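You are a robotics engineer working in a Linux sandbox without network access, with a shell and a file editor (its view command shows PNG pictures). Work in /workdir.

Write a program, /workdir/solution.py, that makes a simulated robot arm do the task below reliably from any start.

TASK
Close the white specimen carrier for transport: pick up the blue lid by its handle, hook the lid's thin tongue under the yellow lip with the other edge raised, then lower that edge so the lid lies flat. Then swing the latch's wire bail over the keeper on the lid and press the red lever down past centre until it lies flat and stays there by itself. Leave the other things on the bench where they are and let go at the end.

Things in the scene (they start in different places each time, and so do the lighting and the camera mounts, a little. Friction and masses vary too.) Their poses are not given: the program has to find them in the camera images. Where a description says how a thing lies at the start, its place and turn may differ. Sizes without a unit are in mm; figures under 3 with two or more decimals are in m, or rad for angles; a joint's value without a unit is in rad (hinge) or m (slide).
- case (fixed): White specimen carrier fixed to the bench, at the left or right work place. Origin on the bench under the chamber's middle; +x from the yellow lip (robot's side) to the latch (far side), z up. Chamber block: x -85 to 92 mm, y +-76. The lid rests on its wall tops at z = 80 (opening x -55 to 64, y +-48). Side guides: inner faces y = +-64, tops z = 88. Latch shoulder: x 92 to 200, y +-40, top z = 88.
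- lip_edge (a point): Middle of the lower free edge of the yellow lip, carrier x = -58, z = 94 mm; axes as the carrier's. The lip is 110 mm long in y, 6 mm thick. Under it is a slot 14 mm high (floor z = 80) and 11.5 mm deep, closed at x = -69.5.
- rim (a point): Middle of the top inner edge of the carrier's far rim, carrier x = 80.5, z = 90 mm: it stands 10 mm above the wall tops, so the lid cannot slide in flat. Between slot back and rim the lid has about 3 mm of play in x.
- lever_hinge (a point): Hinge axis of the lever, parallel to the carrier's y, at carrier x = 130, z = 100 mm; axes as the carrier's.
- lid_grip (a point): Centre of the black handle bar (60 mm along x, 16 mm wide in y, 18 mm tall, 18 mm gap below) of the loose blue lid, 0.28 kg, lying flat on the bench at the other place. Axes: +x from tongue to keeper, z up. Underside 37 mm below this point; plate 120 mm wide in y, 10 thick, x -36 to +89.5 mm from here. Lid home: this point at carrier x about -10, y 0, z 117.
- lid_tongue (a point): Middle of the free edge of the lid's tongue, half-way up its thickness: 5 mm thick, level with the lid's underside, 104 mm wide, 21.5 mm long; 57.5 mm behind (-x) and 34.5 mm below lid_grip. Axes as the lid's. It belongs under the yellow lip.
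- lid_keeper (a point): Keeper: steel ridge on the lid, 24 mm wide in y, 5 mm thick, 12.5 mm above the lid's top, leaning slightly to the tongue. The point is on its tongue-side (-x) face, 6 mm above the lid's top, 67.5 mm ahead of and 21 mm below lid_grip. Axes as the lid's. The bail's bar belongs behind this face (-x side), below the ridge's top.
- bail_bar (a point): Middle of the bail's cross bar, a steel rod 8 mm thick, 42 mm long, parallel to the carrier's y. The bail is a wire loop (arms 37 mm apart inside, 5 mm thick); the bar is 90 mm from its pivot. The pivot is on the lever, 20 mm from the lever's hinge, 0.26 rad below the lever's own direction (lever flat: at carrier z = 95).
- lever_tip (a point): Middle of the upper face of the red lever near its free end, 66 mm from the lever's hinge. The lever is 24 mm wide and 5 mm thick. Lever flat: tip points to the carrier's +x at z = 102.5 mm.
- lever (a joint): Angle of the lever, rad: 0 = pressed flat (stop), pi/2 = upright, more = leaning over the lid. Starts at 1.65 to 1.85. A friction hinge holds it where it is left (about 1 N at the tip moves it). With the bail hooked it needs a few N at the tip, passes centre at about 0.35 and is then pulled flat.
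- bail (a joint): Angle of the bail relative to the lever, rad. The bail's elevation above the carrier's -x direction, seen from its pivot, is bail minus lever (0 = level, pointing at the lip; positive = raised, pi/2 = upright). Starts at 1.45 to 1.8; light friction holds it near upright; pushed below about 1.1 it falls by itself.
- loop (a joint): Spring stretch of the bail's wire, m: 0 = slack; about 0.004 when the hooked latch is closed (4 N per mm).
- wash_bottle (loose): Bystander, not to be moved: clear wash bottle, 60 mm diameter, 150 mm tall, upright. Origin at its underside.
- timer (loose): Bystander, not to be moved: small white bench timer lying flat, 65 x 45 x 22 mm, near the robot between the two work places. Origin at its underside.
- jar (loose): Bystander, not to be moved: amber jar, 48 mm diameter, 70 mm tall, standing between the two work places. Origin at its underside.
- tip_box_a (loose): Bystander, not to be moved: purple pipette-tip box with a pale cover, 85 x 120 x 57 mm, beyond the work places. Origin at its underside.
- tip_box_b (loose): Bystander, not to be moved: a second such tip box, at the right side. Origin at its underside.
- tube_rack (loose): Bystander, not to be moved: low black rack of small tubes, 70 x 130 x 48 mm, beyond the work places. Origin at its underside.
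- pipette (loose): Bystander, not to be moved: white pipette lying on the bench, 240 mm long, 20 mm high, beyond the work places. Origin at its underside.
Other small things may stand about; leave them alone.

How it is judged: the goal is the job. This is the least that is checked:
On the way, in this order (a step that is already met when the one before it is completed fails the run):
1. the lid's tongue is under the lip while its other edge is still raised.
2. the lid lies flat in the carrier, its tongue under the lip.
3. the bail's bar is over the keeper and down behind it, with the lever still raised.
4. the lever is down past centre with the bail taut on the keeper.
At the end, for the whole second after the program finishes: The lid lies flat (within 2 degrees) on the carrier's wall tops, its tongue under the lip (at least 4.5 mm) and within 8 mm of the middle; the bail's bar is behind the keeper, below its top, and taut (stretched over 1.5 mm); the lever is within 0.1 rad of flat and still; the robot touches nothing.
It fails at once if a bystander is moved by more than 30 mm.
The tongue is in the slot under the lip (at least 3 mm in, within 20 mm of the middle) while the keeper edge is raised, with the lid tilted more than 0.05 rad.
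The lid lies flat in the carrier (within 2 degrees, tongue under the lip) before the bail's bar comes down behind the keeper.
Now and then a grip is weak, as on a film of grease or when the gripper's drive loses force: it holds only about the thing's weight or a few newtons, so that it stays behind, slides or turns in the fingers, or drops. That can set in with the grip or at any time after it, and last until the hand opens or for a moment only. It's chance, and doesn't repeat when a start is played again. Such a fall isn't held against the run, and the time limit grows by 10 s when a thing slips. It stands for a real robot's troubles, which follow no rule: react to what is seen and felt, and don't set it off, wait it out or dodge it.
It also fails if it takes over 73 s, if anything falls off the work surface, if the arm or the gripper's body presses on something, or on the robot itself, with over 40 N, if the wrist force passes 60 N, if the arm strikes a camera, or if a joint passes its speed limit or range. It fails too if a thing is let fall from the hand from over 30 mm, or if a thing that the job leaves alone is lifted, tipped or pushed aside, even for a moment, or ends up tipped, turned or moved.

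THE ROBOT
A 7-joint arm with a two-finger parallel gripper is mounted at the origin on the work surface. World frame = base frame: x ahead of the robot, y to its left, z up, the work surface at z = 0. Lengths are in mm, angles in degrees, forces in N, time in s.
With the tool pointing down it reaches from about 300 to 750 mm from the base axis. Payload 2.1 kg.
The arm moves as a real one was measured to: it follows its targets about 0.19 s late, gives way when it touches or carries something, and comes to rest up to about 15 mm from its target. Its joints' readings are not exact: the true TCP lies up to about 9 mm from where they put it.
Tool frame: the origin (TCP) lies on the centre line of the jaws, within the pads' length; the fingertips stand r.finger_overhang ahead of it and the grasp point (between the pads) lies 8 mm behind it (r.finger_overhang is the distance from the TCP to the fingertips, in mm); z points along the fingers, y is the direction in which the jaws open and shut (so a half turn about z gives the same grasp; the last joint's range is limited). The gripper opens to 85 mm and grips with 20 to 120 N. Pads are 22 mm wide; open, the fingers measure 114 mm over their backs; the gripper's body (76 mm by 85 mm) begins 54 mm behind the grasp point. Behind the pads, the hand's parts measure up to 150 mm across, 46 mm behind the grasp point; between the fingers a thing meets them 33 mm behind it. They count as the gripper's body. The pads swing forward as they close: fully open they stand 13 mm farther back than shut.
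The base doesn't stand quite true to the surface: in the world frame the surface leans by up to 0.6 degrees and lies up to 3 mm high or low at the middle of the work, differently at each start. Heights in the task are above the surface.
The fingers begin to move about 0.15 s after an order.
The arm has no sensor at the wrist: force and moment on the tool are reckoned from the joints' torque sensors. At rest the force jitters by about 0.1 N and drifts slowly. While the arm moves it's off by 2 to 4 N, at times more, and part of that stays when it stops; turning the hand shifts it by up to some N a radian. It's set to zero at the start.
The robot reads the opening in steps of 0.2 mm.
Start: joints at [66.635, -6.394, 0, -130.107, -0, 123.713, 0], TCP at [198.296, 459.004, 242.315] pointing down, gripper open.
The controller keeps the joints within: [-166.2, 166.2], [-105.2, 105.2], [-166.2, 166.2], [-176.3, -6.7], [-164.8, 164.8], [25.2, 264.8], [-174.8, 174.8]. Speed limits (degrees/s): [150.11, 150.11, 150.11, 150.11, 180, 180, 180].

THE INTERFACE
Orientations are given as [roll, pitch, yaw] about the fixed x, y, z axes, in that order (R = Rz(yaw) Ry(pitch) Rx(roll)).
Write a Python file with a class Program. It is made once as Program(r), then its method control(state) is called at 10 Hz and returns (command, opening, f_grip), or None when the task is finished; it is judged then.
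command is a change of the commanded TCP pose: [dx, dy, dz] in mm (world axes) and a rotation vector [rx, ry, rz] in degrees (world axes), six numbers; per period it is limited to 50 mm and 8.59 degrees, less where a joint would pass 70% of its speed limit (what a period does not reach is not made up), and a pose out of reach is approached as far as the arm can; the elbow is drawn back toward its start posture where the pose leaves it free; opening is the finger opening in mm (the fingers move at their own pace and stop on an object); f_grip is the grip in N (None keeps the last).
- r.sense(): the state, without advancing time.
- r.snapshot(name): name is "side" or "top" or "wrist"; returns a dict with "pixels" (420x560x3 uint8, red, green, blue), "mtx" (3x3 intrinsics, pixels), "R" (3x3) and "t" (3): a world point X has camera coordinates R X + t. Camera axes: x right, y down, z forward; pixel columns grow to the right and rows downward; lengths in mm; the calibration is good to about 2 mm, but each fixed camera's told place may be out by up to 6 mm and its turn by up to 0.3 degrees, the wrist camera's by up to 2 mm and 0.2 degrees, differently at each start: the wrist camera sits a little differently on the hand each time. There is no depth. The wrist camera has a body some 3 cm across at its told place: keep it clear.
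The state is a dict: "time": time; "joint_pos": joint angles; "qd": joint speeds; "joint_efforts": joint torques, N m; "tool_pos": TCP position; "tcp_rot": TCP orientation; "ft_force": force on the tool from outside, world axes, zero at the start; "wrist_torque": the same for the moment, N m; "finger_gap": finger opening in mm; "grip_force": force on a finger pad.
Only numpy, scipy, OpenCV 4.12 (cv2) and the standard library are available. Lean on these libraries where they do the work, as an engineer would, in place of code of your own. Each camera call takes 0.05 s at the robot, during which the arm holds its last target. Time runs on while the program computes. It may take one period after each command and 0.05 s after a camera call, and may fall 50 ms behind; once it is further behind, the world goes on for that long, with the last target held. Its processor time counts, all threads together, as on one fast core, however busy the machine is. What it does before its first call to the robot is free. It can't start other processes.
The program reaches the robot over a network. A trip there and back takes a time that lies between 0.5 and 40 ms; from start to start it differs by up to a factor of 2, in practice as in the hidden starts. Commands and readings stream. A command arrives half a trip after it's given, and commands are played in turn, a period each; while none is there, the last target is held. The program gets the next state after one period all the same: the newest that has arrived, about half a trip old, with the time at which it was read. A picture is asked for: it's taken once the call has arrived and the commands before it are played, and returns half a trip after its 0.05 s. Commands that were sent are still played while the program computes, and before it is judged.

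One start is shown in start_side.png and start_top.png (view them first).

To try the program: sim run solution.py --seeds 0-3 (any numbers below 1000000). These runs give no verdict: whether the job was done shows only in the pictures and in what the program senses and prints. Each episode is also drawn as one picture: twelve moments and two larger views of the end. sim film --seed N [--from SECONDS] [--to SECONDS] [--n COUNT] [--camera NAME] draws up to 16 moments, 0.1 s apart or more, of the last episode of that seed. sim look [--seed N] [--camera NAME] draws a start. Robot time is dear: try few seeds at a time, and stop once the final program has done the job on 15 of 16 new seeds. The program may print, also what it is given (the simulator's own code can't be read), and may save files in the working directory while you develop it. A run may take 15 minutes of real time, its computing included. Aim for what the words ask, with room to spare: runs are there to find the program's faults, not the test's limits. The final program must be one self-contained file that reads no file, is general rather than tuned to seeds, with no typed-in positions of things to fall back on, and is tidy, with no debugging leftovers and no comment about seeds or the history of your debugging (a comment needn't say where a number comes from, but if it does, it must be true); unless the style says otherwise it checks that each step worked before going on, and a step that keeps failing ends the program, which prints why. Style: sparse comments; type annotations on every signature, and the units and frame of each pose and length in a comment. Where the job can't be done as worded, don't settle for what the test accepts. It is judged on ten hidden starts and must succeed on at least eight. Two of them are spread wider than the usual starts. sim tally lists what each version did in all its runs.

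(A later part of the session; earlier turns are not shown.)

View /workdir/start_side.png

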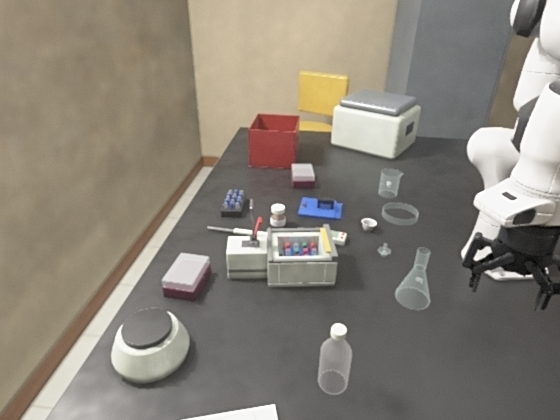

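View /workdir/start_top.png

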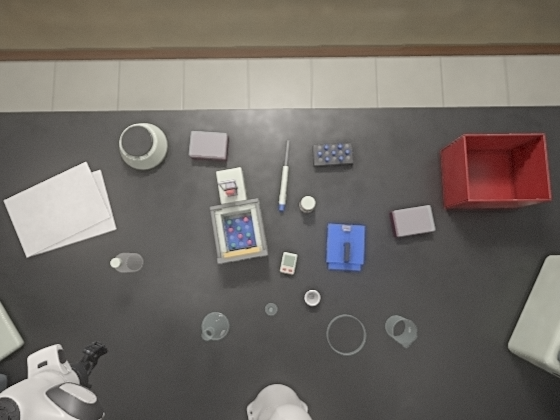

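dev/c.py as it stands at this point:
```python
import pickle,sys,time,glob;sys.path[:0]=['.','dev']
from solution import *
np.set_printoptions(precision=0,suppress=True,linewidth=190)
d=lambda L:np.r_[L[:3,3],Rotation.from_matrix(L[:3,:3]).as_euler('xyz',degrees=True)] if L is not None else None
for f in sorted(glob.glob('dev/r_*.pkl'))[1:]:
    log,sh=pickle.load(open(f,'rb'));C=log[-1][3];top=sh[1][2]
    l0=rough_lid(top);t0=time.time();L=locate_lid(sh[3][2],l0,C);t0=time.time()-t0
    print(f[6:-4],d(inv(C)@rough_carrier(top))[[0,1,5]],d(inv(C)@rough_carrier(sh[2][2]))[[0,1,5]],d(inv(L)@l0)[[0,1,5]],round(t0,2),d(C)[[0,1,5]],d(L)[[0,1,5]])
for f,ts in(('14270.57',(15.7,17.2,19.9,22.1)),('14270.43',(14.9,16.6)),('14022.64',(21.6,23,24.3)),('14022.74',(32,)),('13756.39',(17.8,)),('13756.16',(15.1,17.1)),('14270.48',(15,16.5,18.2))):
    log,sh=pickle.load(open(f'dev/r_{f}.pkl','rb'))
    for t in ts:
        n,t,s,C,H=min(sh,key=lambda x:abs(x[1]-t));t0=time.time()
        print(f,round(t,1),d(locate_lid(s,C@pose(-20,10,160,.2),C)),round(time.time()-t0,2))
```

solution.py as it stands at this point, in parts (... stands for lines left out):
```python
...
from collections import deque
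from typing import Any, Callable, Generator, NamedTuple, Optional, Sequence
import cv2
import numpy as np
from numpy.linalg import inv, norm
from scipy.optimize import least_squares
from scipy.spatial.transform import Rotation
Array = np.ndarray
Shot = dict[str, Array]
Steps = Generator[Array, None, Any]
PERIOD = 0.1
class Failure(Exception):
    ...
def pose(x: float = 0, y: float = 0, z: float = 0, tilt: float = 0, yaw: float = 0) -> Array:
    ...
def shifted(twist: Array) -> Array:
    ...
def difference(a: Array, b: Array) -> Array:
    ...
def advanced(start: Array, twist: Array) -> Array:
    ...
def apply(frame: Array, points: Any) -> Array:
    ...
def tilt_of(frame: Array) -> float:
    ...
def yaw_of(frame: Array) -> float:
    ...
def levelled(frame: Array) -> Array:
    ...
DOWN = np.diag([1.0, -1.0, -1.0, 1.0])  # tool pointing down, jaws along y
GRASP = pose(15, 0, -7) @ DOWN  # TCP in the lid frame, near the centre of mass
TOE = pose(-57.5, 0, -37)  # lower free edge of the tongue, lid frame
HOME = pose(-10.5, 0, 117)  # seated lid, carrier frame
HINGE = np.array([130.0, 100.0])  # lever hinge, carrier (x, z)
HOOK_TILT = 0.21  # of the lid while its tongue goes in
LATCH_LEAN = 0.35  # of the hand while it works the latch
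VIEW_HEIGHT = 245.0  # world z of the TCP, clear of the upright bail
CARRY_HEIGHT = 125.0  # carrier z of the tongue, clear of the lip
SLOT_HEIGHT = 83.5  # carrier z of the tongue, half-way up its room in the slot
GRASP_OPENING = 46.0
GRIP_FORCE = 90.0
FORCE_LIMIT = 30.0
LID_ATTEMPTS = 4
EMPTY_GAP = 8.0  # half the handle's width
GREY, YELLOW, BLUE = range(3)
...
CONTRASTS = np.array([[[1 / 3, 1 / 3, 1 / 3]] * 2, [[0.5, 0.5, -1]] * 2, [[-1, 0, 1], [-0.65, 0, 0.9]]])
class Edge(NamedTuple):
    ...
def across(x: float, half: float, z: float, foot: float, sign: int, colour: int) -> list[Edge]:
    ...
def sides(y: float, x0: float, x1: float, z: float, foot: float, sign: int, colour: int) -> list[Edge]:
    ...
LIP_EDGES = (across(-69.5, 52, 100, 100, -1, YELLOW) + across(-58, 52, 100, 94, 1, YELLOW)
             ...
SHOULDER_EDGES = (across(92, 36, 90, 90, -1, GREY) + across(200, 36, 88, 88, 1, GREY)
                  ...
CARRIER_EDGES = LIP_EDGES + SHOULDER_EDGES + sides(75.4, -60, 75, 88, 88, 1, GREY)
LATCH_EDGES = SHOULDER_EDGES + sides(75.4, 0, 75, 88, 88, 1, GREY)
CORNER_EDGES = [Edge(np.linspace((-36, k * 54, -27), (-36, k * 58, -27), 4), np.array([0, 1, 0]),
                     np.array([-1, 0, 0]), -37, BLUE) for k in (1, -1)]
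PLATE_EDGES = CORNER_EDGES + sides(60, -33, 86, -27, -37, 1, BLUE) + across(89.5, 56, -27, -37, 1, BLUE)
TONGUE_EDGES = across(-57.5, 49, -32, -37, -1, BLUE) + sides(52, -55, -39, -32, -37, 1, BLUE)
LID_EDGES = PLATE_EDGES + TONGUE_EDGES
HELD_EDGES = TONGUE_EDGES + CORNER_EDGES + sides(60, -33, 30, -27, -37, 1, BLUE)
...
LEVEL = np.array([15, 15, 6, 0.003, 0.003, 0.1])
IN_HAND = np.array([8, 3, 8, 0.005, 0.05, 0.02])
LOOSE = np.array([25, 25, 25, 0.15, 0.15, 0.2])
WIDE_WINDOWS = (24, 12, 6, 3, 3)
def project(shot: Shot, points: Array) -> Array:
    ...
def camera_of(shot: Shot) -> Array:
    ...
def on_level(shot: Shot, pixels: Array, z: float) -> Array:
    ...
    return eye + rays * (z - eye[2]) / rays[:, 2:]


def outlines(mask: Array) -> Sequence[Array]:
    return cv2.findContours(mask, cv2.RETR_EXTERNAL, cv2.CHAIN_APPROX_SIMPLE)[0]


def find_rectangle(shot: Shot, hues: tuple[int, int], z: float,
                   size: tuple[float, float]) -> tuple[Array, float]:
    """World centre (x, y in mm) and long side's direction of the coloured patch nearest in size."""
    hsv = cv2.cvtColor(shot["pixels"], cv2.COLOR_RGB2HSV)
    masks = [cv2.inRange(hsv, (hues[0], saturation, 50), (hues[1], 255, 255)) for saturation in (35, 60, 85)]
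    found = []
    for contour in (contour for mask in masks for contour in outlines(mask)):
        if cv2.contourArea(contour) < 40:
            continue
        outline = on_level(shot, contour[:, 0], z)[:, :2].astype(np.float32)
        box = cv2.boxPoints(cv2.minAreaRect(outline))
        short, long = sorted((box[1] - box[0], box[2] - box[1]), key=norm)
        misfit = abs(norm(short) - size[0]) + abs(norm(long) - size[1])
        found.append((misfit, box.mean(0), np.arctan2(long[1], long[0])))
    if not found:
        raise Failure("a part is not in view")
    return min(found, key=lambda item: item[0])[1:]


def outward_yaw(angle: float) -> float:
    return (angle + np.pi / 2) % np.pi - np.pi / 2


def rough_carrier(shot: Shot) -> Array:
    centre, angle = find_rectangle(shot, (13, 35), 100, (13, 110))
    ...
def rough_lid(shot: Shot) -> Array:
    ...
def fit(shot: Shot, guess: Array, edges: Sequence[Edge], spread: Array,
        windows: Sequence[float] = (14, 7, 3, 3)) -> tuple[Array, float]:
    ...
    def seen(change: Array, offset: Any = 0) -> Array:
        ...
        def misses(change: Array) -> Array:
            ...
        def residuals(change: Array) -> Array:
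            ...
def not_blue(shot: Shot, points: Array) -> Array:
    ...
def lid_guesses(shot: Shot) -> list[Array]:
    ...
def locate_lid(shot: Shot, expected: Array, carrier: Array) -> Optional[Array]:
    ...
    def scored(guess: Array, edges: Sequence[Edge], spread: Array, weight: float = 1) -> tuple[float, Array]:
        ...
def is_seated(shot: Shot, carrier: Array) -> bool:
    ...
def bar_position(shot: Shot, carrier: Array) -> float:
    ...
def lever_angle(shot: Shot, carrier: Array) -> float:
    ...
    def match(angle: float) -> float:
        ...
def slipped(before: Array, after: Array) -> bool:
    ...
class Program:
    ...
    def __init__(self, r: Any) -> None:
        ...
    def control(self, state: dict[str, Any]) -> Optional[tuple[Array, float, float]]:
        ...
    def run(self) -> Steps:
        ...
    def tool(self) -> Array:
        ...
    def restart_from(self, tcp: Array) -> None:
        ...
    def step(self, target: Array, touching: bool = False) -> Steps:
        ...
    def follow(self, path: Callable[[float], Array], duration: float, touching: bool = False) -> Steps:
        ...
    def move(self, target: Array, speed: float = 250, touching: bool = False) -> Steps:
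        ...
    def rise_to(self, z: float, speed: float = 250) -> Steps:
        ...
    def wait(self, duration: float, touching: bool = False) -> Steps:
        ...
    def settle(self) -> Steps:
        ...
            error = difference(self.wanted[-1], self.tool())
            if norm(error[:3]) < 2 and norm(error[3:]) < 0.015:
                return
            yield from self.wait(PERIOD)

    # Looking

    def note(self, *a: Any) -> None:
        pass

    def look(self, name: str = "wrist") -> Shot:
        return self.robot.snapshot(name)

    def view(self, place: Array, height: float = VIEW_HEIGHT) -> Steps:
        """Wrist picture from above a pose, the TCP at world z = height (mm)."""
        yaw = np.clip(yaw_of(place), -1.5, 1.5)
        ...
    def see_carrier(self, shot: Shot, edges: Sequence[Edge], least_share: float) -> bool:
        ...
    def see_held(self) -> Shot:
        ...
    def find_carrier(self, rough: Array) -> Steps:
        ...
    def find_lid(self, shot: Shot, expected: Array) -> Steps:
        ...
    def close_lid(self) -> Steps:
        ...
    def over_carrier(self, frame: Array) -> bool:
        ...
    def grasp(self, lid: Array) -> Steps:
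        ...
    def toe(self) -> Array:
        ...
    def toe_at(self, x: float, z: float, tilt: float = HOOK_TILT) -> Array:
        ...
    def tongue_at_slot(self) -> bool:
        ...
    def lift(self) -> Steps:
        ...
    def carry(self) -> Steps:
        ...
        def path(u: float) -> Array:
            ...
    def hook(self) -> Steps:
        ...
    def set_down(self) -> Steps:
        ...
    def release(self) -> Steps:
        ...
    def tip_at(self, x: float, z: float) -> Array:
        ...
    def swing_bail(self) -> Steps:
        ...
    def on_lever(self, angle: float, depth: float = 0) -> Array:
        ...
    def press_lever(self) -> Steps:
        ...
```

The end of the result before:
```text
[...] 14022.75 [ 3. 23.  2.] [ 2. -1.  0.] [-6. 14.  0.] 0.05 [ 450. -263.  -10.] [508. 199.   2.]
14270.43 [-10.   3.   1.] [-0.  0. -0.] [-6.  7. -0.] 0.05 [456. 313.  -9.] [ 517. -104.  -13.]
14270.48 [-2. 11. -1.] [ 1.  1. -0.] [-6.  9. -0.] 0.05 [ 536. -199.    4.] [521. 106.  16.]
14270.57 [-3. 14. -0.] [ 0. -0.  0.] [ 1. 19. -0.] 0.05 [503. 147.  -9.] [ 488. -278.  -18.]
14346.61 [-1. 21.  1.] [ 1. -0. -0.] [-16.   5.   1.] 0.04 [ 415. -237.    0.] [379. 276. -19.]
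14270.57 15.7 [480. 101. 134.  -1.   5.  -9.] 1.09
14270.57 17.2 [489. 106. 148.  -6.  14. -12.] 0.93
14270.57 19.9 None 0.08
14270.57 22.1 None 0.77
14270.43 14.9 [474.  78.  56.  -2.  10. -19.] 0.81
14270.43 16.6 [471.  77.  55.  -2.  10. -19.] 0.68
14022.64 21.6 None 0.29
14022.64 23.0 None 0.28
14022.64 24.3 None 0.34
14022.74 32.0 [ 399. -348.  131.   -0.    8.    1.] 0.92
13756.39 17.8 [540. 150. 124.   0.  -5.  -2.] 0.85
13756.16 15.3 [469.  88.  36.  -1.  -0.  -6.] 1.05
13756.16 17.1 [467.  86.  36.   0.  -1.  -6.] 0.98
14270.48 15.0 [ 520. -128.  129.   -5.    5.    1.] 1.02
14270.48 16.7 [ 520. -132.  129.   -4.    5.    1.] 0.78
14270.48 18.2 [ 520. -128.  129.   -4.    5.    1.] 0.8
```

```bash
cd /workdir; python3 - <<'E'
import re
s=open('solution.py').read()
i=s.index('def find_rectangle');j=s.index('def outward_yaw')
s=s[:i]+'''def find_rectangle(shot: Shot, hues: tuple[int, int], z: float, size: tuple[float, float]) -> tuple[Array, float]:
    """World centre (x, y in mm) and long side's direction of a coloured patch of a size (mm) at height z.

    Paler pixels are let in only while no patch fits well.
    """
    hsv = cv2.cvtColor(shot["pixels"], cv2.COLOR_RGB2HSV)
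    best = (np.inf, np.zeros(2), 0.0)
    for saturation in (85, 65, 50, 35):
        for contour in outlines(cv2.inRange(hsv, (hues[0], saturation, 50), (hues[1], 255, 255))):
            if cv2.contourArea(contour) < 40:
                continue
            outline = on_level(shot, contour[:, 0], z)[:, :2].astype(np.float32)
            box = cv2.boxPoints(cv2.minAreaRect(outline))
            short, long = sorted((box[1] - box[0], box[2] - box[1]), key=norm)
            misfit = abs(norm(short) - size[0]) + abs(norm(long) - size[1])
            if misfit < best[0]:
                best = (misfit, box.mean(0), np.arctan2(long[1], long[0]))
        if best[0] < 18:
            break
    if best[0] > 80:
        raise Failure("the yellow lip or the blue lid is not in view")
    return best[1:]


'''+s[j:]
s=s.replace('''    def note(self, *a: Any) -> None:
        pass

''','')
s=re.sub(r" *self\.note\(.*\n","",s)
s=re.sub(r" *print\('bar'.*\n","",s)
open('solution.py','w').write(s)
E
python3 dev/c.py | head -23; cat solution.py; python3 -m pyflakes solution.py; awk 'length>120' solution.py
```

```text
13646.54 [-5. 10. -1.] [1. 0. 0.] [ 1. 15.  0.] 0.05 [553. 245.  -9.] [ 462. -249.  -21.]
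13646.72 [-8. 10. -0.] [1. 1. 0.] [-6. 11. -1.] 0.05 [492.  93.  -9.] [ 480. -211.  -15.]
13646.86 [ 1.  8. -1.] [ 1. -1. -1.] [-8. -1.  0.] 0.06 [ 454. -231.    2.] [389. 254. -16.]
13647.07 [ 1. 13.  1.] [ 1. -0. -0.] [-8.  1.  1.] 0.05 [ 518. -242.   -5.] [475. 212. -21.]
13755.91 [-6.  9. -1.] [ 0. -0. -0.] [-10.   9.  -0.] 0.06 [ 525. -124.   -6.] [486. 284.  15.]
13756.16 [-4.  4. -3.] [ 1.  1. -0.] [ 2. 13.  0.] 0.05 [462. 237.   7.] [ 457. -264.   -6.]
13756.39 [-8.  9.  2.] [1. 1. 0.] [3. 9. 1.] 0.06 [535. 153.  -3.] [ 568. -298.   -8.]
13756.63 [10.  9.  1.] [ 3. -0. -0.] [ 4.  6. -0.] 0.05 [ 535. -126.    6.] [499. 105.  19.]
13880.23 [-3. 13.  2.] [3. 0. 0.] [ 1. 14. -1.] 0.05 [521.  62.  -8.] [ 439. -217.   16.]
13880.25 [-3. 16.  0.] [-0. -1. -0.] [-10.   9.  -0.] 0.05 [ 461. -208.   -7.] [502. 244. -18.]
13880.29 [ 3. 11.  1.] [ 1.  0. -0.] [-7.  4.  1.] 0.05 [ 528. -196.   -5.] [504. 274. -23.]
13880.73 [-16.  -3.  -0.] [ 1.  1. -0.] [-11.   8.   0.] 0.05 [370. 305. -11.] [ 483. -203.  -17.]
13930.97 [-3. 17.  0.] [ 0.  1. -0.] [-9. 16.  0.] 0.05 [ 514. -152.    8.] [514. 115.  10.]
13931.33 [-13.  10.   0.] [-0.  0. -0.] [-3. 20. -1.] 0.06 [460. 320. -10.] [ 415. -346.   -7.]
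13933.11 [-2. 13.  2.] [1. 1. 0.] [-11.   6.  -0.] 0.04 [ 506. -276.   -3.] [470. 238.  16.]
13940.10 [-11.   4.  -3.] [ 0. -1.  0.] [-5. 18. -1.] 0.05 [502. 228.  -3.] [ 468. -182.    5.]
14022.64 [ 4. 13. -1.] [ 0. -0.  0.] [-5. 12. -2.] 0.07 [ 374. -309.  -10.] [501. 130.   4.]
14022.74 [ 4.  8. -1.] [1. 2. 1.] [-6.  8.  0.] 0.05 [ 405. -346.    1.] [564. 123.  22.]
14022.75 [ 4. 24.  1.] [ 1. -0. -0.] [-6. 14.  0.] 0.05 [ 450. -263.  -10.] [508. 199.   2.]
14270.43 [-9.  1.  0.] [-0.  0. -0.] [-6.  7. -0.] 0.05 [456. 313.  -9.] [ 517. -104.  -13.]
14270.48 [-3.  9. -2.] [ 1.  1. -0.] [-6.  9. -0.] 0.05 [ 536. -199.    4.] [521. 106.  16.]
14270.57 [-4. 14. -0.] [ 1. -1. -0.] [ 1. 19. -0.] 0.06 [503. 147.  -9.] [ 488. -278.  -18.]
14346.61 [-3. 22.  1.] [1. 1. 0.] [-16.   5.   1.] 0.06 [ 415. -237.    0.] [379. 276. -19.]
"""Close the specimen carrier: hook the lid in, swing the bail over, press the lever.

Lengths are in mm, angles in rad, forces in N and times in s unless noted.
A pose is a 4x4 matrix, in the world frame unless noted. The carrier and lid
frames are those of the task; the lid's origin is the centre of its handle bar.
"""
from collections import deque
from typing import Any, Callable, Generator, NamedTuple, Optional, Sequence

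import cv2
import numpy as np
from numpy.linalg import inv, norm
from scipy.optimize import least_squares
from scipy.spatial.transform import Rotation

Array = np.ndarray
Shot = dict[str, Array]
Steps = Generator[Array, None, Any]

PERIOD = 0.1


class Failure(Exception):
    """A step did not work."""


def pose(x: float = 0, y: float = 0, z: float = 0, tilt: float = 0, yaw: float = 0) -> Array:
    """Pose at (x, y, z) mm whose +x side is raised by tilt rad, turned by yaw rad."""
    return shifted(np.r_[x, y, z, Rotation.from_euler("yz", [-tilt, yaw]).as_rotvec()])


def shifted(twist: Array) -> Array:
    """Pose from a translation (mm) and a rotation vector (rad)."""
    result = np.eye(4)
    result[:3, :3] = cv2.Rodrigues(np.array(twist[3:], float))[0]
    result[:3, 3] = twist[:3]
    return result


def difference(a: Array, b: Array) -> Array:
    """Translation (mm) and rotation vector (rad) from pose b to pose a, in their parent's axes."""
    return np.r_[a[:3, 3] - b[:3, 3], Rotation.from_matrix(a[:3, :3] @ b[:3, :3].T).as_rotvec()]


def advanced(start: Array, twist: Array) -> Array:
    """Inverse of difference."""
    result = shifted(twist)
    result[:3, :3] = result[:3, :3] @ start[:3, :3]
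    result[:3, 3] += start[:3, 3]
    return result


def apply(frame: Array, points: Any) -> Array:
    return np.asarray(points, float) @ frame[:3, :3].T + frame[:3, 3]


def tilt_of(frame: Array) -> float:
    return float(np.arcsin(frame[2, 0]))


def yaw_of(frame: Array) -> float:
    return float(np.arctan2(frame[1, 0], frame[0, 0]))


def levelled(frame: Array) -> Array:
    return pose(*frame[:3, 3], yaw=yaw_of(frame))


DOWN = np.diag([1.0, -1.0, -1.0, 1.0])  # tool pointing down, jaws along y
GRASP = pose(15, 0, -7) @ DOWN  # TCP in the lid frame, near the centre of mass
TOE = pose(-57.5, 0, -37)  # lower free edge of the tongue, lid frame
HOME = pose(-10.5, 0, 117)  # seated lid, carrier frame
HINGE = np.array([130.0, 100.0])  # lever hinge, carrier (x, z)
HOOK_TILT = 0.21  # of the lid while its tongue goes in
LATCH_LEAN = 0.35  # of the hand while it works the latch
VIEW_HEIGHT = 245.0  # world z of the TCP, clear of the upright bail
CARRY_HEIGHT = 125.0  # carrier z of the tongue, clear of the lip
SLOT_HEIGHT = 83.5  # carrier z of the tongue, half-way up its room in the slot
GRASP_OPENING = 46.0
GRIP_FORCE = 90.0
FORCE_LIMIT = 30.0
LID_ATTEMPTS = 4
EMPTY_GAP = 8.0  # half the handle's width

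GREY, YELLOW, BLUE = range(3)
# Two RGB weightings per colour; an edge may show in either. Blue's second one survives glare.
CONTRASTS = np.array([[[1 / 3, 1 / 3, 1 / 3]] * 2, [[0.5, 0.5, -1]] * 2, [[-1, 0, 1], [-0.65, 0, 0.9]]])


class Edge(NamedTuple):
    """Outline points of a part's upright face, in the part's frame (mm)."""
    points: Array
    along: Array
    outward: Array  # the colour fades in this direction
    foot: float  # z of the outline when the camera sees the face itself
    colour: int


def across(x: float, half: float, z: float, foot: float, sign: int, colour: int) -> list[Edge]:
    points = np.linspace((x, -half, z), (x, half, z), int(half / 2))
    return [Edge(points, np.array([0, 1, 0]), np.array([sign, 0, 0]), foot, colour)]


def sides(y: float, x0: float, x1: float, z: float, foot: float, sign: int, colour: int) -> list[Edge]:
    count = max(6, int((x1 - x0) / 4))
    return [Edge(np.linspace((x0, k * y, z), (x1, k * y, z), count), np.array([1, 0, 0]),
                 np.array([0, k * sign, 0]), foot, colour) for k in (1, -1)]


LIP_EDGES = (across(-69.5, 52, 100, 100, -1, YELLOW) + across(-58, 52, 100, 94, 1, YELLOW)
             + sides(55, -68, -59.5, 100, 94, 1, YELLOW) + across(-85, 70, 100, 100, -1, GREY)
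             + sides(76, -83, -71, 100, 100, 1, GREY))
SHOULDER_EDGES = (across(92, 36, 90, 90, -1, GREY) + across(200, 36, 88, 88, 1, GREY)
                  + sides(40, 98, 190, 88, 88, 1, GREY))
CARRIER_EDGES = LIP_EDGES + SHOULDER_EDGES + sides(75.4, -60, 75, 88, 88, 1, GREY)
LATCH_EDGES = SHOULDER_EDGES + sides(75.4, 0, 75, 88, 88, 1, GREY)
CORNER_EDGES = [Edge(np.linspace((-36, k * 54, -27), (-36, k * 58, -27), 4), np.array([0, 1, 0]),
                     np.array([-1, 0, 0]), -37, BLUE) for k in (1, -1)]
PLATE_EDGES = CORNER_EDGES + sides(60, -33, 86, -27, -37, 1, BLUE) + across(89.5, 56, -27, -37, 1, BLUE)
TONGUE_EDGES = across(-57.5, 49, -32, -37, -1, BLUE) + sides(52, -55, -39, -32, -37, 1, BLUE)
LID_EDGES = PLATE_EDGES + TONGUE_EDGES
HELD_EDGES = TONGUE_EDGES + CORNER_EDGES + sides(60, -33, 30, -27, -37, 1, BLUE)

# How far a fit may stray from its guess: x, y, z in mm, then about x, y, z in rad.
LEVEL = np.array([15, 15, 6, 0.003, 0.003, 0.1])
IN_HAND = np.array([8, 3, 8, 0.005, 0.05, 0.02])
LOOSE = np.array([25, 25, 25, 0.15, 0.15, 0.2])
WIDE_WINDOWS = (24, 12, 6, 3, 3)


def project(shot: Shot, points: Array) -> Array:
    image = (points @ shot["R"].T + shot["t"]) @ shot["mtx"].T
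    return image[..., :2] / image[..., 2:]


def camera_of(shot: Shot) -> Array:
    return inv(np.vstack([np.c_[shot["R"], shot["t"]], (0, 0, 0, 1)]))


def on_level(shot: Shot, pixels: Array, z: float) -> Array:
    """World points at height z (mm) seen at the pixels."""
    rays = np.c_[pixels, np.ones(len(pixels))] @ inv(shot["mtx"]).T @ shot["R"]
    eye = camera_of(shot)[:3, 3]
    return eye + rays * (z - eye[2]) / rays[:, 2:]


def outlines(mask: Array) -> Sequence[Array]:
    return cv2.findContours(mask, cv2.RETR_EXTERNAL, cv2.CHAIN_APPROX_SIMPLE)[0]


def find_rectangle(shot: Shot, hues: tuple[int, int], z: float, size: tuple[float, float]) -> tuple[Array, float]:
    """World centre (x, y in mm) and long side's direction of a coloured patch of a size (mm) at height z.

    Paler pixels are let in only while no patch fits well.
    """
    hsv = cv2.cvtColor(shot["pixels"], cv2.COLOR_RGB2HSV)
    best = (np.inf, np.zeros(2), 0.0)
    for saturation in (85, 65, 50, 35):
        for contour in outlines(cv2.inRange(hsv, (hues[0], saturation, 50), (hues[1], 255, 255))):
            if cv2.contourArea(contour) < 40:
                continue
            outline = on_level(shot, contour[:, 0], z)[:, :2].astype(np.float32)
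            box = cv2.boxPoints(cv2.minAreaRect(outline))
            short, long = sorted((box[1] - box[0], box[2] - box[1]), key=norm)
            misfit = abs(norm(short) - size[0]) + abs(norm(long) - size[1])
            if misfit < best[0]:
                best = (misfit, box.mean(0), np.arctan2(long[1], long[0]))
        if best[0] < 18:
            break
    if best[0] > 80:
        raise Failure("the yellow lip or the blue lid is not in view")
    return best[1:]


def outward_yaw(angle: float) -> float:
    return (angle + np.pi / 2) % np.pi - np.pi / 2


def rough_carrier(shot: Shot) -> Array:
    centre, angle = find_rectangle(shot, (13, 35), 100, (13, 110))
    return pose(*centre, yaw=outward_yaw(angle + np.pi / 2)) @ pose(64)


def rough_lid(shot: Shot) -> Array:
    centre, angle = find_rectangle(shot, (100, 125), 10, (120, 147))
    return pose(*centre, yaw=outward_yaw(angle)) @ pose(-16, 0, 37)


def fit(shot: Shot, guess: Array, edges: Sequence[Edge], spread: Array,
        windows: Sequence[float] = (14, 7, 3, 3)) -> tuple[Array, float]:
    """Pose that lays the edges on the picture's, and the share of them it found.

    Each round searches within a window (pixels) across the projected edges.
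    """
    image = cv2.GaussianBlur(shot["pixels"].astype(np.float32), (0, 0), 0.8)
    eye = apply(inv(guess), camera_of(shot)[:3, 3])
    counts = [len(edge.points) for edge in edges]
    points = np.vstack([edge.points for edge in edges])
    along, outward, foot, colour = (np.repeat(field, counts, axis=0) for field in list(zip(*edges))[1:])
    facing = ((eye - points) * outward).sum(1) > 0
    points[facing, 2] = foot[facing]
    twist = np.zeros(6)

    def seen(change: Array, offset: Any = 0) -> Array:
        return project(shot, apply(guess @ shifted(change), points + offset))

    for window in windows:
        pixels = seen(twist)
        normal = (seen(twist, along) - pixels)[:, ::-1] * (-1, 1)
        normal *= np.sign(((seen(twist, outward) - pixels) * normal).sum(1))[:, None]
        normal /= norm(normal, axis=1)[:, None] + 1e-9
        offsets = np.arange(-window - 1, window + 1.01, 0.25)
        line = np.float32(pixels[:, None] + offsets[:, None] * normal[:, None])
        values = cv2.remap(image, line[..., 0], line[..., 1], cv2.INTER_LINEAR, borderValue=(np.nan,) * 3)
        drop = (np.nan_to_num(values[:, :-8] - values[:, 8:]) @ CONTRASTS[colour].transpose(0, 2, 1)).max(2)
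        drop[(colour == BLUE)[:, None] & (values[:, :-8] @ CONTRASTS[BLUE, 0] < 25)] = 0
        best = drop.argmax(1)
        found = (drop.max(1) > 10) & (best > 0) & (best < drop.shape[1] - 1)
        targets = pixels + offsets[4:-4][best, None] * normal

        def misses(change: Array) -> Array:
            return ((targets - seen(change)) * normal).sum(1)[found]

        def residuals(change: Array) -> Array:
            robust = np.arcsinh(misses(change) / (window / 6))
            return np.r_[np.sign(robust) * np.sqrt(np.log1p(robust ** 2)), change / spread]

        twist = least_squares(residuals, twist, x_scale=spread, max_nfev=12).x
    return guess @ shifted(twist), float((abs(misses(twist)) < 1.5).sum() / len(points))


def not_blue(shot: Shot, points: Array) -> Array:
    """Whether each world point (mm) looks other than the lid's blue, lit or shaded."""
    pixels = project(shot, points).astype(np.float32)
    colour = cv2.remap(shot["pixels"], pixels[..., 0], pixels[..., 1], cv2.INTER_LINEAR)
    return colour[..., 0] > 0.76 * colour[..., 2]


def lid_guesses(shot: Shot) -> list[Array]:
    """Face-up lid poses, at any tilt and turn, that would explain the large blue patches."""
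    blue = cv2.GaussianBlur(shot["pixels"] @ CONTRASTS[BLUE, 0], (0, 0), 1.5)
    corners = np.array([(-57.5, -57, -30), (-57.5, 57, -30), (89.5, 60, -30), (89.5, -60, -30)])
    guesses = []
    peak = max(np.percentile(blue, 99), 40)
    for level, width in ((0.35, 5), (0.6, 17)):  # the wider opening cuts off the carrier's blue rack
        kernel = cv2.getStructuringElement(cv2.MORPH_ELLIPSE, (width, width))
        mask = cv2.morphologyEx(np.uint8(blue > level * peak), cv2.MORPH_OPEN, kernel)
        for contour in sorted(outlines(mask), key=cv2.contourArea)[-2:]:
            hull = cv2.convexHull(contour, clockwise=False)
            if cv2.contourArea(hull) < 2500 or len(hull) < 4:
                continue
            quad = cv2.approxPolyN(hull, 4).reshape(-1, 2).astype(float)
            if len(quad) != 4:
                continue
            for turn in range(4):
                _, rotation, place = cv2.solvePnP(corners, np.roll(quad, turn, 0), shot["mtx"], None,
                                                  flags=cv2.SOLVEPNP_SQPNP)
                guess = camera_of(shot) @ shifted(np.r_[place.ravel(), rotation.ravel()])
                if guess[2, 2] > 0.4 and -40 < guess[2, 3] < 220:
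                    guesses.append(guess)
                    if guess[2, 2] > 0.88:
                        guesses.append(levelled(guess))
    return guesses


def locate_lid(shot: Shot, expected: Array, carrier: Array) -> Optional[Array]:
    """Pose of the lid in a wrist picture, wherever it lies."""
    def scored(guess: Array, edges: Sequence[Edge], spread: Array, weight: float = 1) -> tuple[float, Array]:
        lid, share = fit(shot, guess, edges, spread, WIDE_WINDOWS)
        handle = not_blue(shot, apply(lid, np.linspace([(-26, 0, 9)], [(26, 0, 9)], 14))).mean()
        return weight * share - 0.5 * (1 - handle), lid

    options = [scored(levelled(expected), LID_EDGES, LEVEL)]
    if options[0][0] < 0.93:
        options += [scored(guess, LID_EDGES, LOOSE) for guess in [expected, *lid_guesses(shot)]]
        half_hooked = carrier @ pose(-62, 0, 80, 0.07) @ inv(TOE)  # the lip hides the tongue's edge
        options += [scored(guess, PLATE_EDGES, LOOSE, 0.88) for guess in (expected, half_hooked)]
    score, lid = max(options, key=lambda option: option[0])
    return lid if score > 0.6 and lid[2, 2] > 0.5 else None


def is_seated(shot: Shot, carrier: Array) -> bool:
    lid, share = fit(shot, carrier @ HOME, PLATE_EDGES, IN_HAND)
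    error = apply(inv(carrier @ HOME) @ lid, (40, 0, -27)) - (40, 0, -27)
    surface = np.linspace([(-25, -45, -27), (-25, 45, -27)], [(80, -45, -27), (80, 45, -27)], 15)
< truncated lines 309-381 >
...("The carrier is closed and latched.")
        except Failure as reason:
            print(f"Stopped: {reason}.")

    # Motion

    def tool(self) -> Array:
        turn = Rotation.from_euler("xyz", self.state["tcp_rot"], degrees=True)
        return shifted(np.r_[self.state["tool_pos"], turn.as_rotvec()])

    def restart_from(self, tcp: Array) -> None:
        self.wanted.extend([tcp] * self.wanted.maxlen)

    def step(self, target: Array, touching: bool = False) -> Steps:
        """One period toward a TCP pose. While touching, the arm is left to act as a spring."""
        if self.holding and self.state["finger_gap"] < EMPTY_GAP:
            self.holding = False
            raise Failure("the lid is not between the fingers")
        force = self.state["ft_force"]
        if norm(force) > FORCE_LIMIT and force @ difference(target, self.tool())[:3] < -2 * norm(force):
            self.restart_from(self.tool())
            self.trim[:] = 0
            raise Failure("the hand ran into something")
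        pace = difference(self.wanted[-1], self.wanted[0])
        if norm(pace[:3]) < 25 and norm(pace[3:]) < 0.08:
            error = difference(self.wanted[0], self.tool()) + 0.6 * difference(self.wanted[1], self.wanted[0])
            if touching:
                error[:3] = 0
            limit = np.repeat([15, 0.05], 3)
            self.trim = np.clip(self.trim + 0.2 * error, -limit, limit)
        self.wanted.append(target)
        command = difference(advanced(target, self.trim), self.sent)
        command /= max(1, norm(command[:3]) / 49, norm(command[3:]) / 0.145)
        self.sent = advanced(self.sent, command)
        yield np.r_[command[:3], np.degrees(command[3:])]

    def follow(self, path: Callable[[float], Array], duration: float, touching: bool = False) -> Steps:
        """Run along TCP poses path(0) to path(1), easing in and out."""
        count = int(np.ceil(duration / PERIOD))
        for i in range(1, count + 1):
            yield from self.step(path((1 - np.cos(np.pi * i / count)) / 2), touching)

    def move(self, target: Array, speed: float = 250, touching: bool = False) -> Steps:
        """Straight move of the TCP at a mean speed in mm/s."""
        start = self.wanted[-1]
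        twist = difference(target, start)
        duration = 0.2 + max(norm(twist[:3]) / speed, norm(twist[3:]) / 0.7)
        yield from self.follow(lambda u: advanced(start, u * twist), duration, touching)

    def rise_to(self, z: float, speed: float = 250) -> Steps:
        """Straight up to world z (mm), if the TCP is lower."""
        if z > self.wanted[-1][2, 3] + 1:
            yield from self.move(pose(z=z - self.wanted[-1][2, 3]) @ self.wanted[-1], speed)

    def wait(self, duration: float, touching: bool = False) -> Steps:
        for _ in range(round(duration / PERIOD)):
            yield from self.step(self.wanted[-1], touching)

    def settle(self) -> Steps:
        yield from self.wait(0.4)
        for _ in range(10):
            error = difference(self.wanted[-1], self.tool())
            if norm(error[:3]) < 2 and norm(error[3:]) < 0.015:
                return
            yield from self.wait(PERIOD)

    # Looking

    def look(self, name: str = "wrist") -> Shot:
        return self.robot.snapshot(name)

    def view(self, place: Array, height: float = VIEW_HEIGHT) -> Steps:
        """Wrist picture from above a pose, the TCP at world z = height (mm)."""
        yaw = np.clip(yaw_of(place), -1.5, 1.5)
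        yield from self.move(pose(*place[:2, 3], height, yaw=yaw) @ pose(40) @ DOWN, 290)
        yield from self.wait(0.4)
        return self.look()

    def see_carrier(self, shot: Shot, edges: Sequence[Edge], least_share: float) -> bool:
        """Renew the carrier's pose, which shifts with the arm's errors from one posture to the next."""
        carrier, share = fit(shot, self.carrier, edges, LEVEL, (12, 6, 3, 3))
        if share > least_share:
            self.carrier = carrier
        return share > least_share

    def see_held(self) -> Shot:
        """Renew the lid's pose in the hand; it may have slid or turned between the pads."""
        shot = self.look()
        tool = camera_of(shot) @ inv(self.mount)
        lid, share = fit(shot, tool @ self.held, HELD_EDGES, IN_HAND, (10, 5, 3))
        if share < 0.8:
            guesses = [tool @ pose(z=slide) @ pose(z=-8, tilt=turn) @ pose(z=8) @ self.held
                       for slide in (0, 12) for turn in np.linspace(-0.45, 0.45, 7)]
            options = [fit(shot, guess, HELD_EDGES, IN_HAND, WIDE_WINDOWS) for guess in guesses]
            lid, share = max(options + [(lid, share)], key=lambda option: option[1])
        if share < 0.65:
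            raise Failure("the lid is not seen in the hand")
        self.held = inv(tool) @ lid
        slip = GRASP @ self.held
        if abs(tilt_of(slip)) > 0.35 or slip[2, 3] < -17:
            raise Failure("the lid has slipped too far in the hand")
        return shot

    def find_carrier(self, rough: Array) -> Steps:
        shot = yield from self.view(rough, VIEW_HEIGHT + 15)
        self.carrier = rough_carrier(shot)
        if not self.see_carrier(shot, CARRIER_EDGES, 0.55):
            raise Failure("the carrier's outline was not found")

    def find_lid(self, shot: Shot, expected: Array) -> Steps:
        """The lid's pose from this picture or, if it has strayed, from further ones."""
        lid = locate_lid(shot, expected, self.carrier)
        if lid is not None and norm((lid - expected)[:2, 3]) < 50:
            return lid
        for place in (expected, self.picked_at, self.carrier):
            if lid is None:
                lid = locate_lid((yield from self.view(place, VIEW_HEIGHT + 130)), expected, self.carrier)
        if lid is not None:
            lid = locate_lid((yield from self.view(lid)), lid, self.carrier)
        if lid is None:
            raise Failure("the lid cannot be found lying handle up")
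        return lid

    # Lid

    def close_lid(self) -> Steps:
        """Pick and hook the lid, starting anew from wherever it lies, until it is seen seated."""
        lid = self.picked_at
        for attempt in range(LID_ATTEMPTS + 1):
            shot = yield from self.view(lid)
            if self.over_carrier(lid):
                self.see_carrier(shot, CARRIER_EDGES, 0.55)
                if is_seated(shot, self.carrier):
                    return
            if attempt == LID_ATTEMPTS:
                raise Failure("the lid would not seat")
            self.picked_at = yield from self.find_lid(shot, lid)
            try:
                yield from self.grasp(self.picked_at)
                if not self.tongue_at_slot():
                    yield from self.lift()
                    yield from self.carry()
                yield from self.hook()
            except Failure as reason:
                print(f"Trying again: {reason}.")
                yield from self.set_down()
            lid = self.tool() @ self.held
            yield from self.release()

    def over_carrier(self, frame: Array) -> bool:
        return norm((frame - self.carrier)[:2, 3]) < 80

    def grasp(self, lid: Array) -> Steps:
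        self.opening = GRASP_OPENING
        self.held = inv(GRASP)
        yield from self.move(lid @ pose(z=50) @ GRASP, 220)
        yield from self.wait(0.4)
        closer, share = fit(self.look(), lid, LID_EDGES, LEVEL)
        if share > 0.45:
            lid = closer
        yield from self.move(lid @ GRASP, 90)
        yield from self.settle()
        self.opening = 0
        yield from self.wait(0.8, touching=True)
        self.holding = True
        self.held = inv(self.tool()) @ lid

    def toe(self) -> Array:
        """Pose of the held lid's tongue edge, carrier frame."""
        return inv(self.carrier) @ self.tool() @ self.held @ TOE

    def toe_at(self, x: float, z: float, tilt: float = HOOK_TILT) -> Array:
        """TCP pose that puts the tongue's lower edge at carrier (x, 0, z) mm."""
        return self.carrier @ pose(x, 0, z, tilt) @ inv(TOE) @ inv(self.held)

    def tongue_at_slot(self) -> bool:
        toe = self.toe()
        x, y, z = toe[:3, 3]
        return -75 < x < -36 and abs(y) < 14 and 70 < z < 91 and abs(yaw_of(toe)) < 0.2

    def lift(self) -> Steps:
        """Lift a little, then to carrying height, checking at each that the grip holds."""
        self.see_held()
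        gripped = self.held
        self.jaw_y = np.clip(gripped[1, 3], -3, 3)
        for z in (self.wanted[-1][2, 3] + 20, self.toe_at(-60, CARRY_HEIGHT)[2, 3]):
            yield from self.rise_to(z, 160)
            yield from self.wait(0.3)
            self.see_held()
            if slipped(gripped, self.held) or self.state["grip_force"] < GRIP_FORCE / 3:
                raise Failure("the grip on the lid does not hold")

    def carry(self) -> Steps:
        """Bring the tilted lid over the carrier, its tongue just above and ahead of the lip."""
        start = inv(self.carrier) @ self.wanted[-1]
        twist = difference(inv(self.carrier) @ self.toe_at(-60, CARRY_HEIGHT), start)

        def path(u: float) -> Array:
            progress = np.full(6, 1 - (1 - u) ** 2.5)  # line up early, to pass the latch
            progress[1] = u
            return self.carrier @ advanced(start, progress * twist)

        yield from self.follow(path, 0.4 + max(norm(twist[:3]) / 270, norm(twist[3:]) / 0.55))
        yield from self.wait(0.3)
        self.see_held()
        yield from self.move(self.toe_at(-51, 108), 60)
        yield from self.wait(0.5)
        self.see_carrier(self.see_held(), LIP_EDGES, 0.3)

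    def hook(self) -> Steps:
        """Slide the tongue to the back of the slot and lower the lid about it.

        It slides clear of the floor, where it would catch on the near wall's edge. The
        later targets lie beyond the slot's back and floor, so the soft arm leans on both.
        """
        for z in (SLOT_HEIGHT, SLOT_HEIGHT + 1.5, SLOT_HEIGHT - 1.5):
            yield from self.move(self.toe_at(-48, z + 1), 35)
            yield from self.wait(0.5)
            self.see_carrier(self.see_held(), LIP_EDGES, 0.3)
            if not self.tongue_at_slot():
                raise Failure("the tongue did not come down in front of the lip")
            yield from self.move(self.toe_at(-48, z), 30)
            yield from self.settle()
            yield from self.move(self.toe_at(-67, z), 25)
            yield from self.move(self.toe_at(-76, z - 2), 30, touching=True)
            yield from self.wait(0.4, touching=True)
            if self.toe()[0, 3] < -65:
                break
            print("Trying again: the tongue stopped short of the slot's back.")
        else:
            yield from self.move(self.toe_at(-52, 80, 0.08), 30)
            raise Failure("the tongue did not go under the lip")
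        yield from self.move(self.toe_at(-76, 73), 40, touching=True)
        yield from self.follow(lambda u: self.toe_at(-76, 73 - 3 * u, HOOK_TILT * (1 - u)), 1.7, touching=True)
        yield from self.wait(0.5, touching=True)
        yield from self.move(self.toe_at(-71, 76, 0), 60, touching=True)

    def set_down(self) -> Steps:
        """Lower a lid still in the hand until it is felt to rest."""
        if self.holding:
            self.holding = False
            yield from self.wait(0.3, touching=True)
            lowest = self.carrier[2, 3] + 100 if self.over_carrier(self.tool()) else 15
            hanging = min(self.state["ft_force"][2], 0)
            while (self.state["ft_force"][2] < hanging + 7 and self.state["finger_gap"] > EMPTY_GAP
                   and self.wanted[-1][2, 3] > lowest):
                yield from self.step(pose(z=-4) @ self.wanted[-1], touching=True)
            self.restart_from(self.tool())
            yield from self.wait(0.3, touching=True)

    def release(self) -> Steps:
        self.holding = False
        self.opening = GRASP_OPENING
        yield from self.wait(0.5, touching=True)
        yield from self.move(self.wanted[-1] @ pose(z=-35), 120)
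        yield from self.rise_to(VIEW_HEIGHT - 30)
        self.opening = 85

    # Latch

    def tip_at(self, x: float, z: float) -> Array:
        """TCP pose that puts the middle of the shut fingertips at carrier (x, 0, z) mm."""
        return self.carrier @ pose(x, 0, z, LATCH_LEAN) @ DOWN @ pose(0, -self.jaw_y, -self.robot.finger_overhang)

    def swing_bail(self) -> Steps:
        """Reach over the bail with shut fingers and draw its bar toward the lid until it falls."""
        self.opening = 0
        for end in (85, 70, 60):
            yield from self.rise_to(VIEW_HEIGHT)
            yield from self.move(self.tip_at(185, 238))
            yield from self.wait(0.2)
            yield from self.move(self.tip_at(185, 195), 130)
            yield from self.move(self.tip_at(end, 190), 80)
            yield from self.wait(0.8)
            shot = self.look()
            self.see_carrier(shot, LATCH_EDGES, 0.4)
            if bar_position(shot, self.carrier) < 57:
                return
            print("Trying again: the bail's bar is not behind the keeper.")
        raise Failure("the bail would not drop behind the keeper")

    def on_lever(self, angle: float, depth: float = 0) -> Array:
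        """TCP pose with the fingertips' edge on the lever's face, or depth mm into it."""
        half_pad = 11
        radius = 57 - half_pad * np.cos(angle - LATCH_LEAN)
        height = 2.5 + half_pad * abs(np.sin(angle - LATCH_LEAN)) - depth
        cos, sin = np.cos(angle), np.sin(angle)
        return self.tip_at(*(HINGE + (radius * cos - height * sin, radius * sin + height * cos)))

    def press_lever(self) -> Steps:
        """Follow the lever's arc down with the fingertips, let go and see that it stays."""
        start = 2.1  # behind the lever however far it leans over the lid
        for depth in (3, 8, 14):
            self.opening = 0
            yield from self.move(self.tip_at(85, 192))
            yield from self.move(self.on_lever(start), 90)
            yield from self.wait(0.3)
            self.see_carrier(self.look(), LATCH_EDGES, 0.35)
            yield from self.follow(lambda u: self.on_lever(start * (1 - u), depth * u), 3.2)
            yield from self.wait(0.4, touching=True)
            yield from self.move(self.tip_at(170, 190), 140)
            self.opening = 85
            shot = yield from self.view(self.carrier @ pose(15))
            self.see_carrier(shot, CARRIER_EDGES, 0.55)
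            if bar_position(shot, self.carrier) > 60.5:
                raise Failure("the bail has come off the keeper")
            if lever_angle(shot, self.carrier) < 0.12:
                if not is_seated(shot, self.carrier):
                    raise Failure("the lid has left its seat")
                return
            print("Trying again: the lever is not flat.")
        raise Failure("the lever would not stay down")
```

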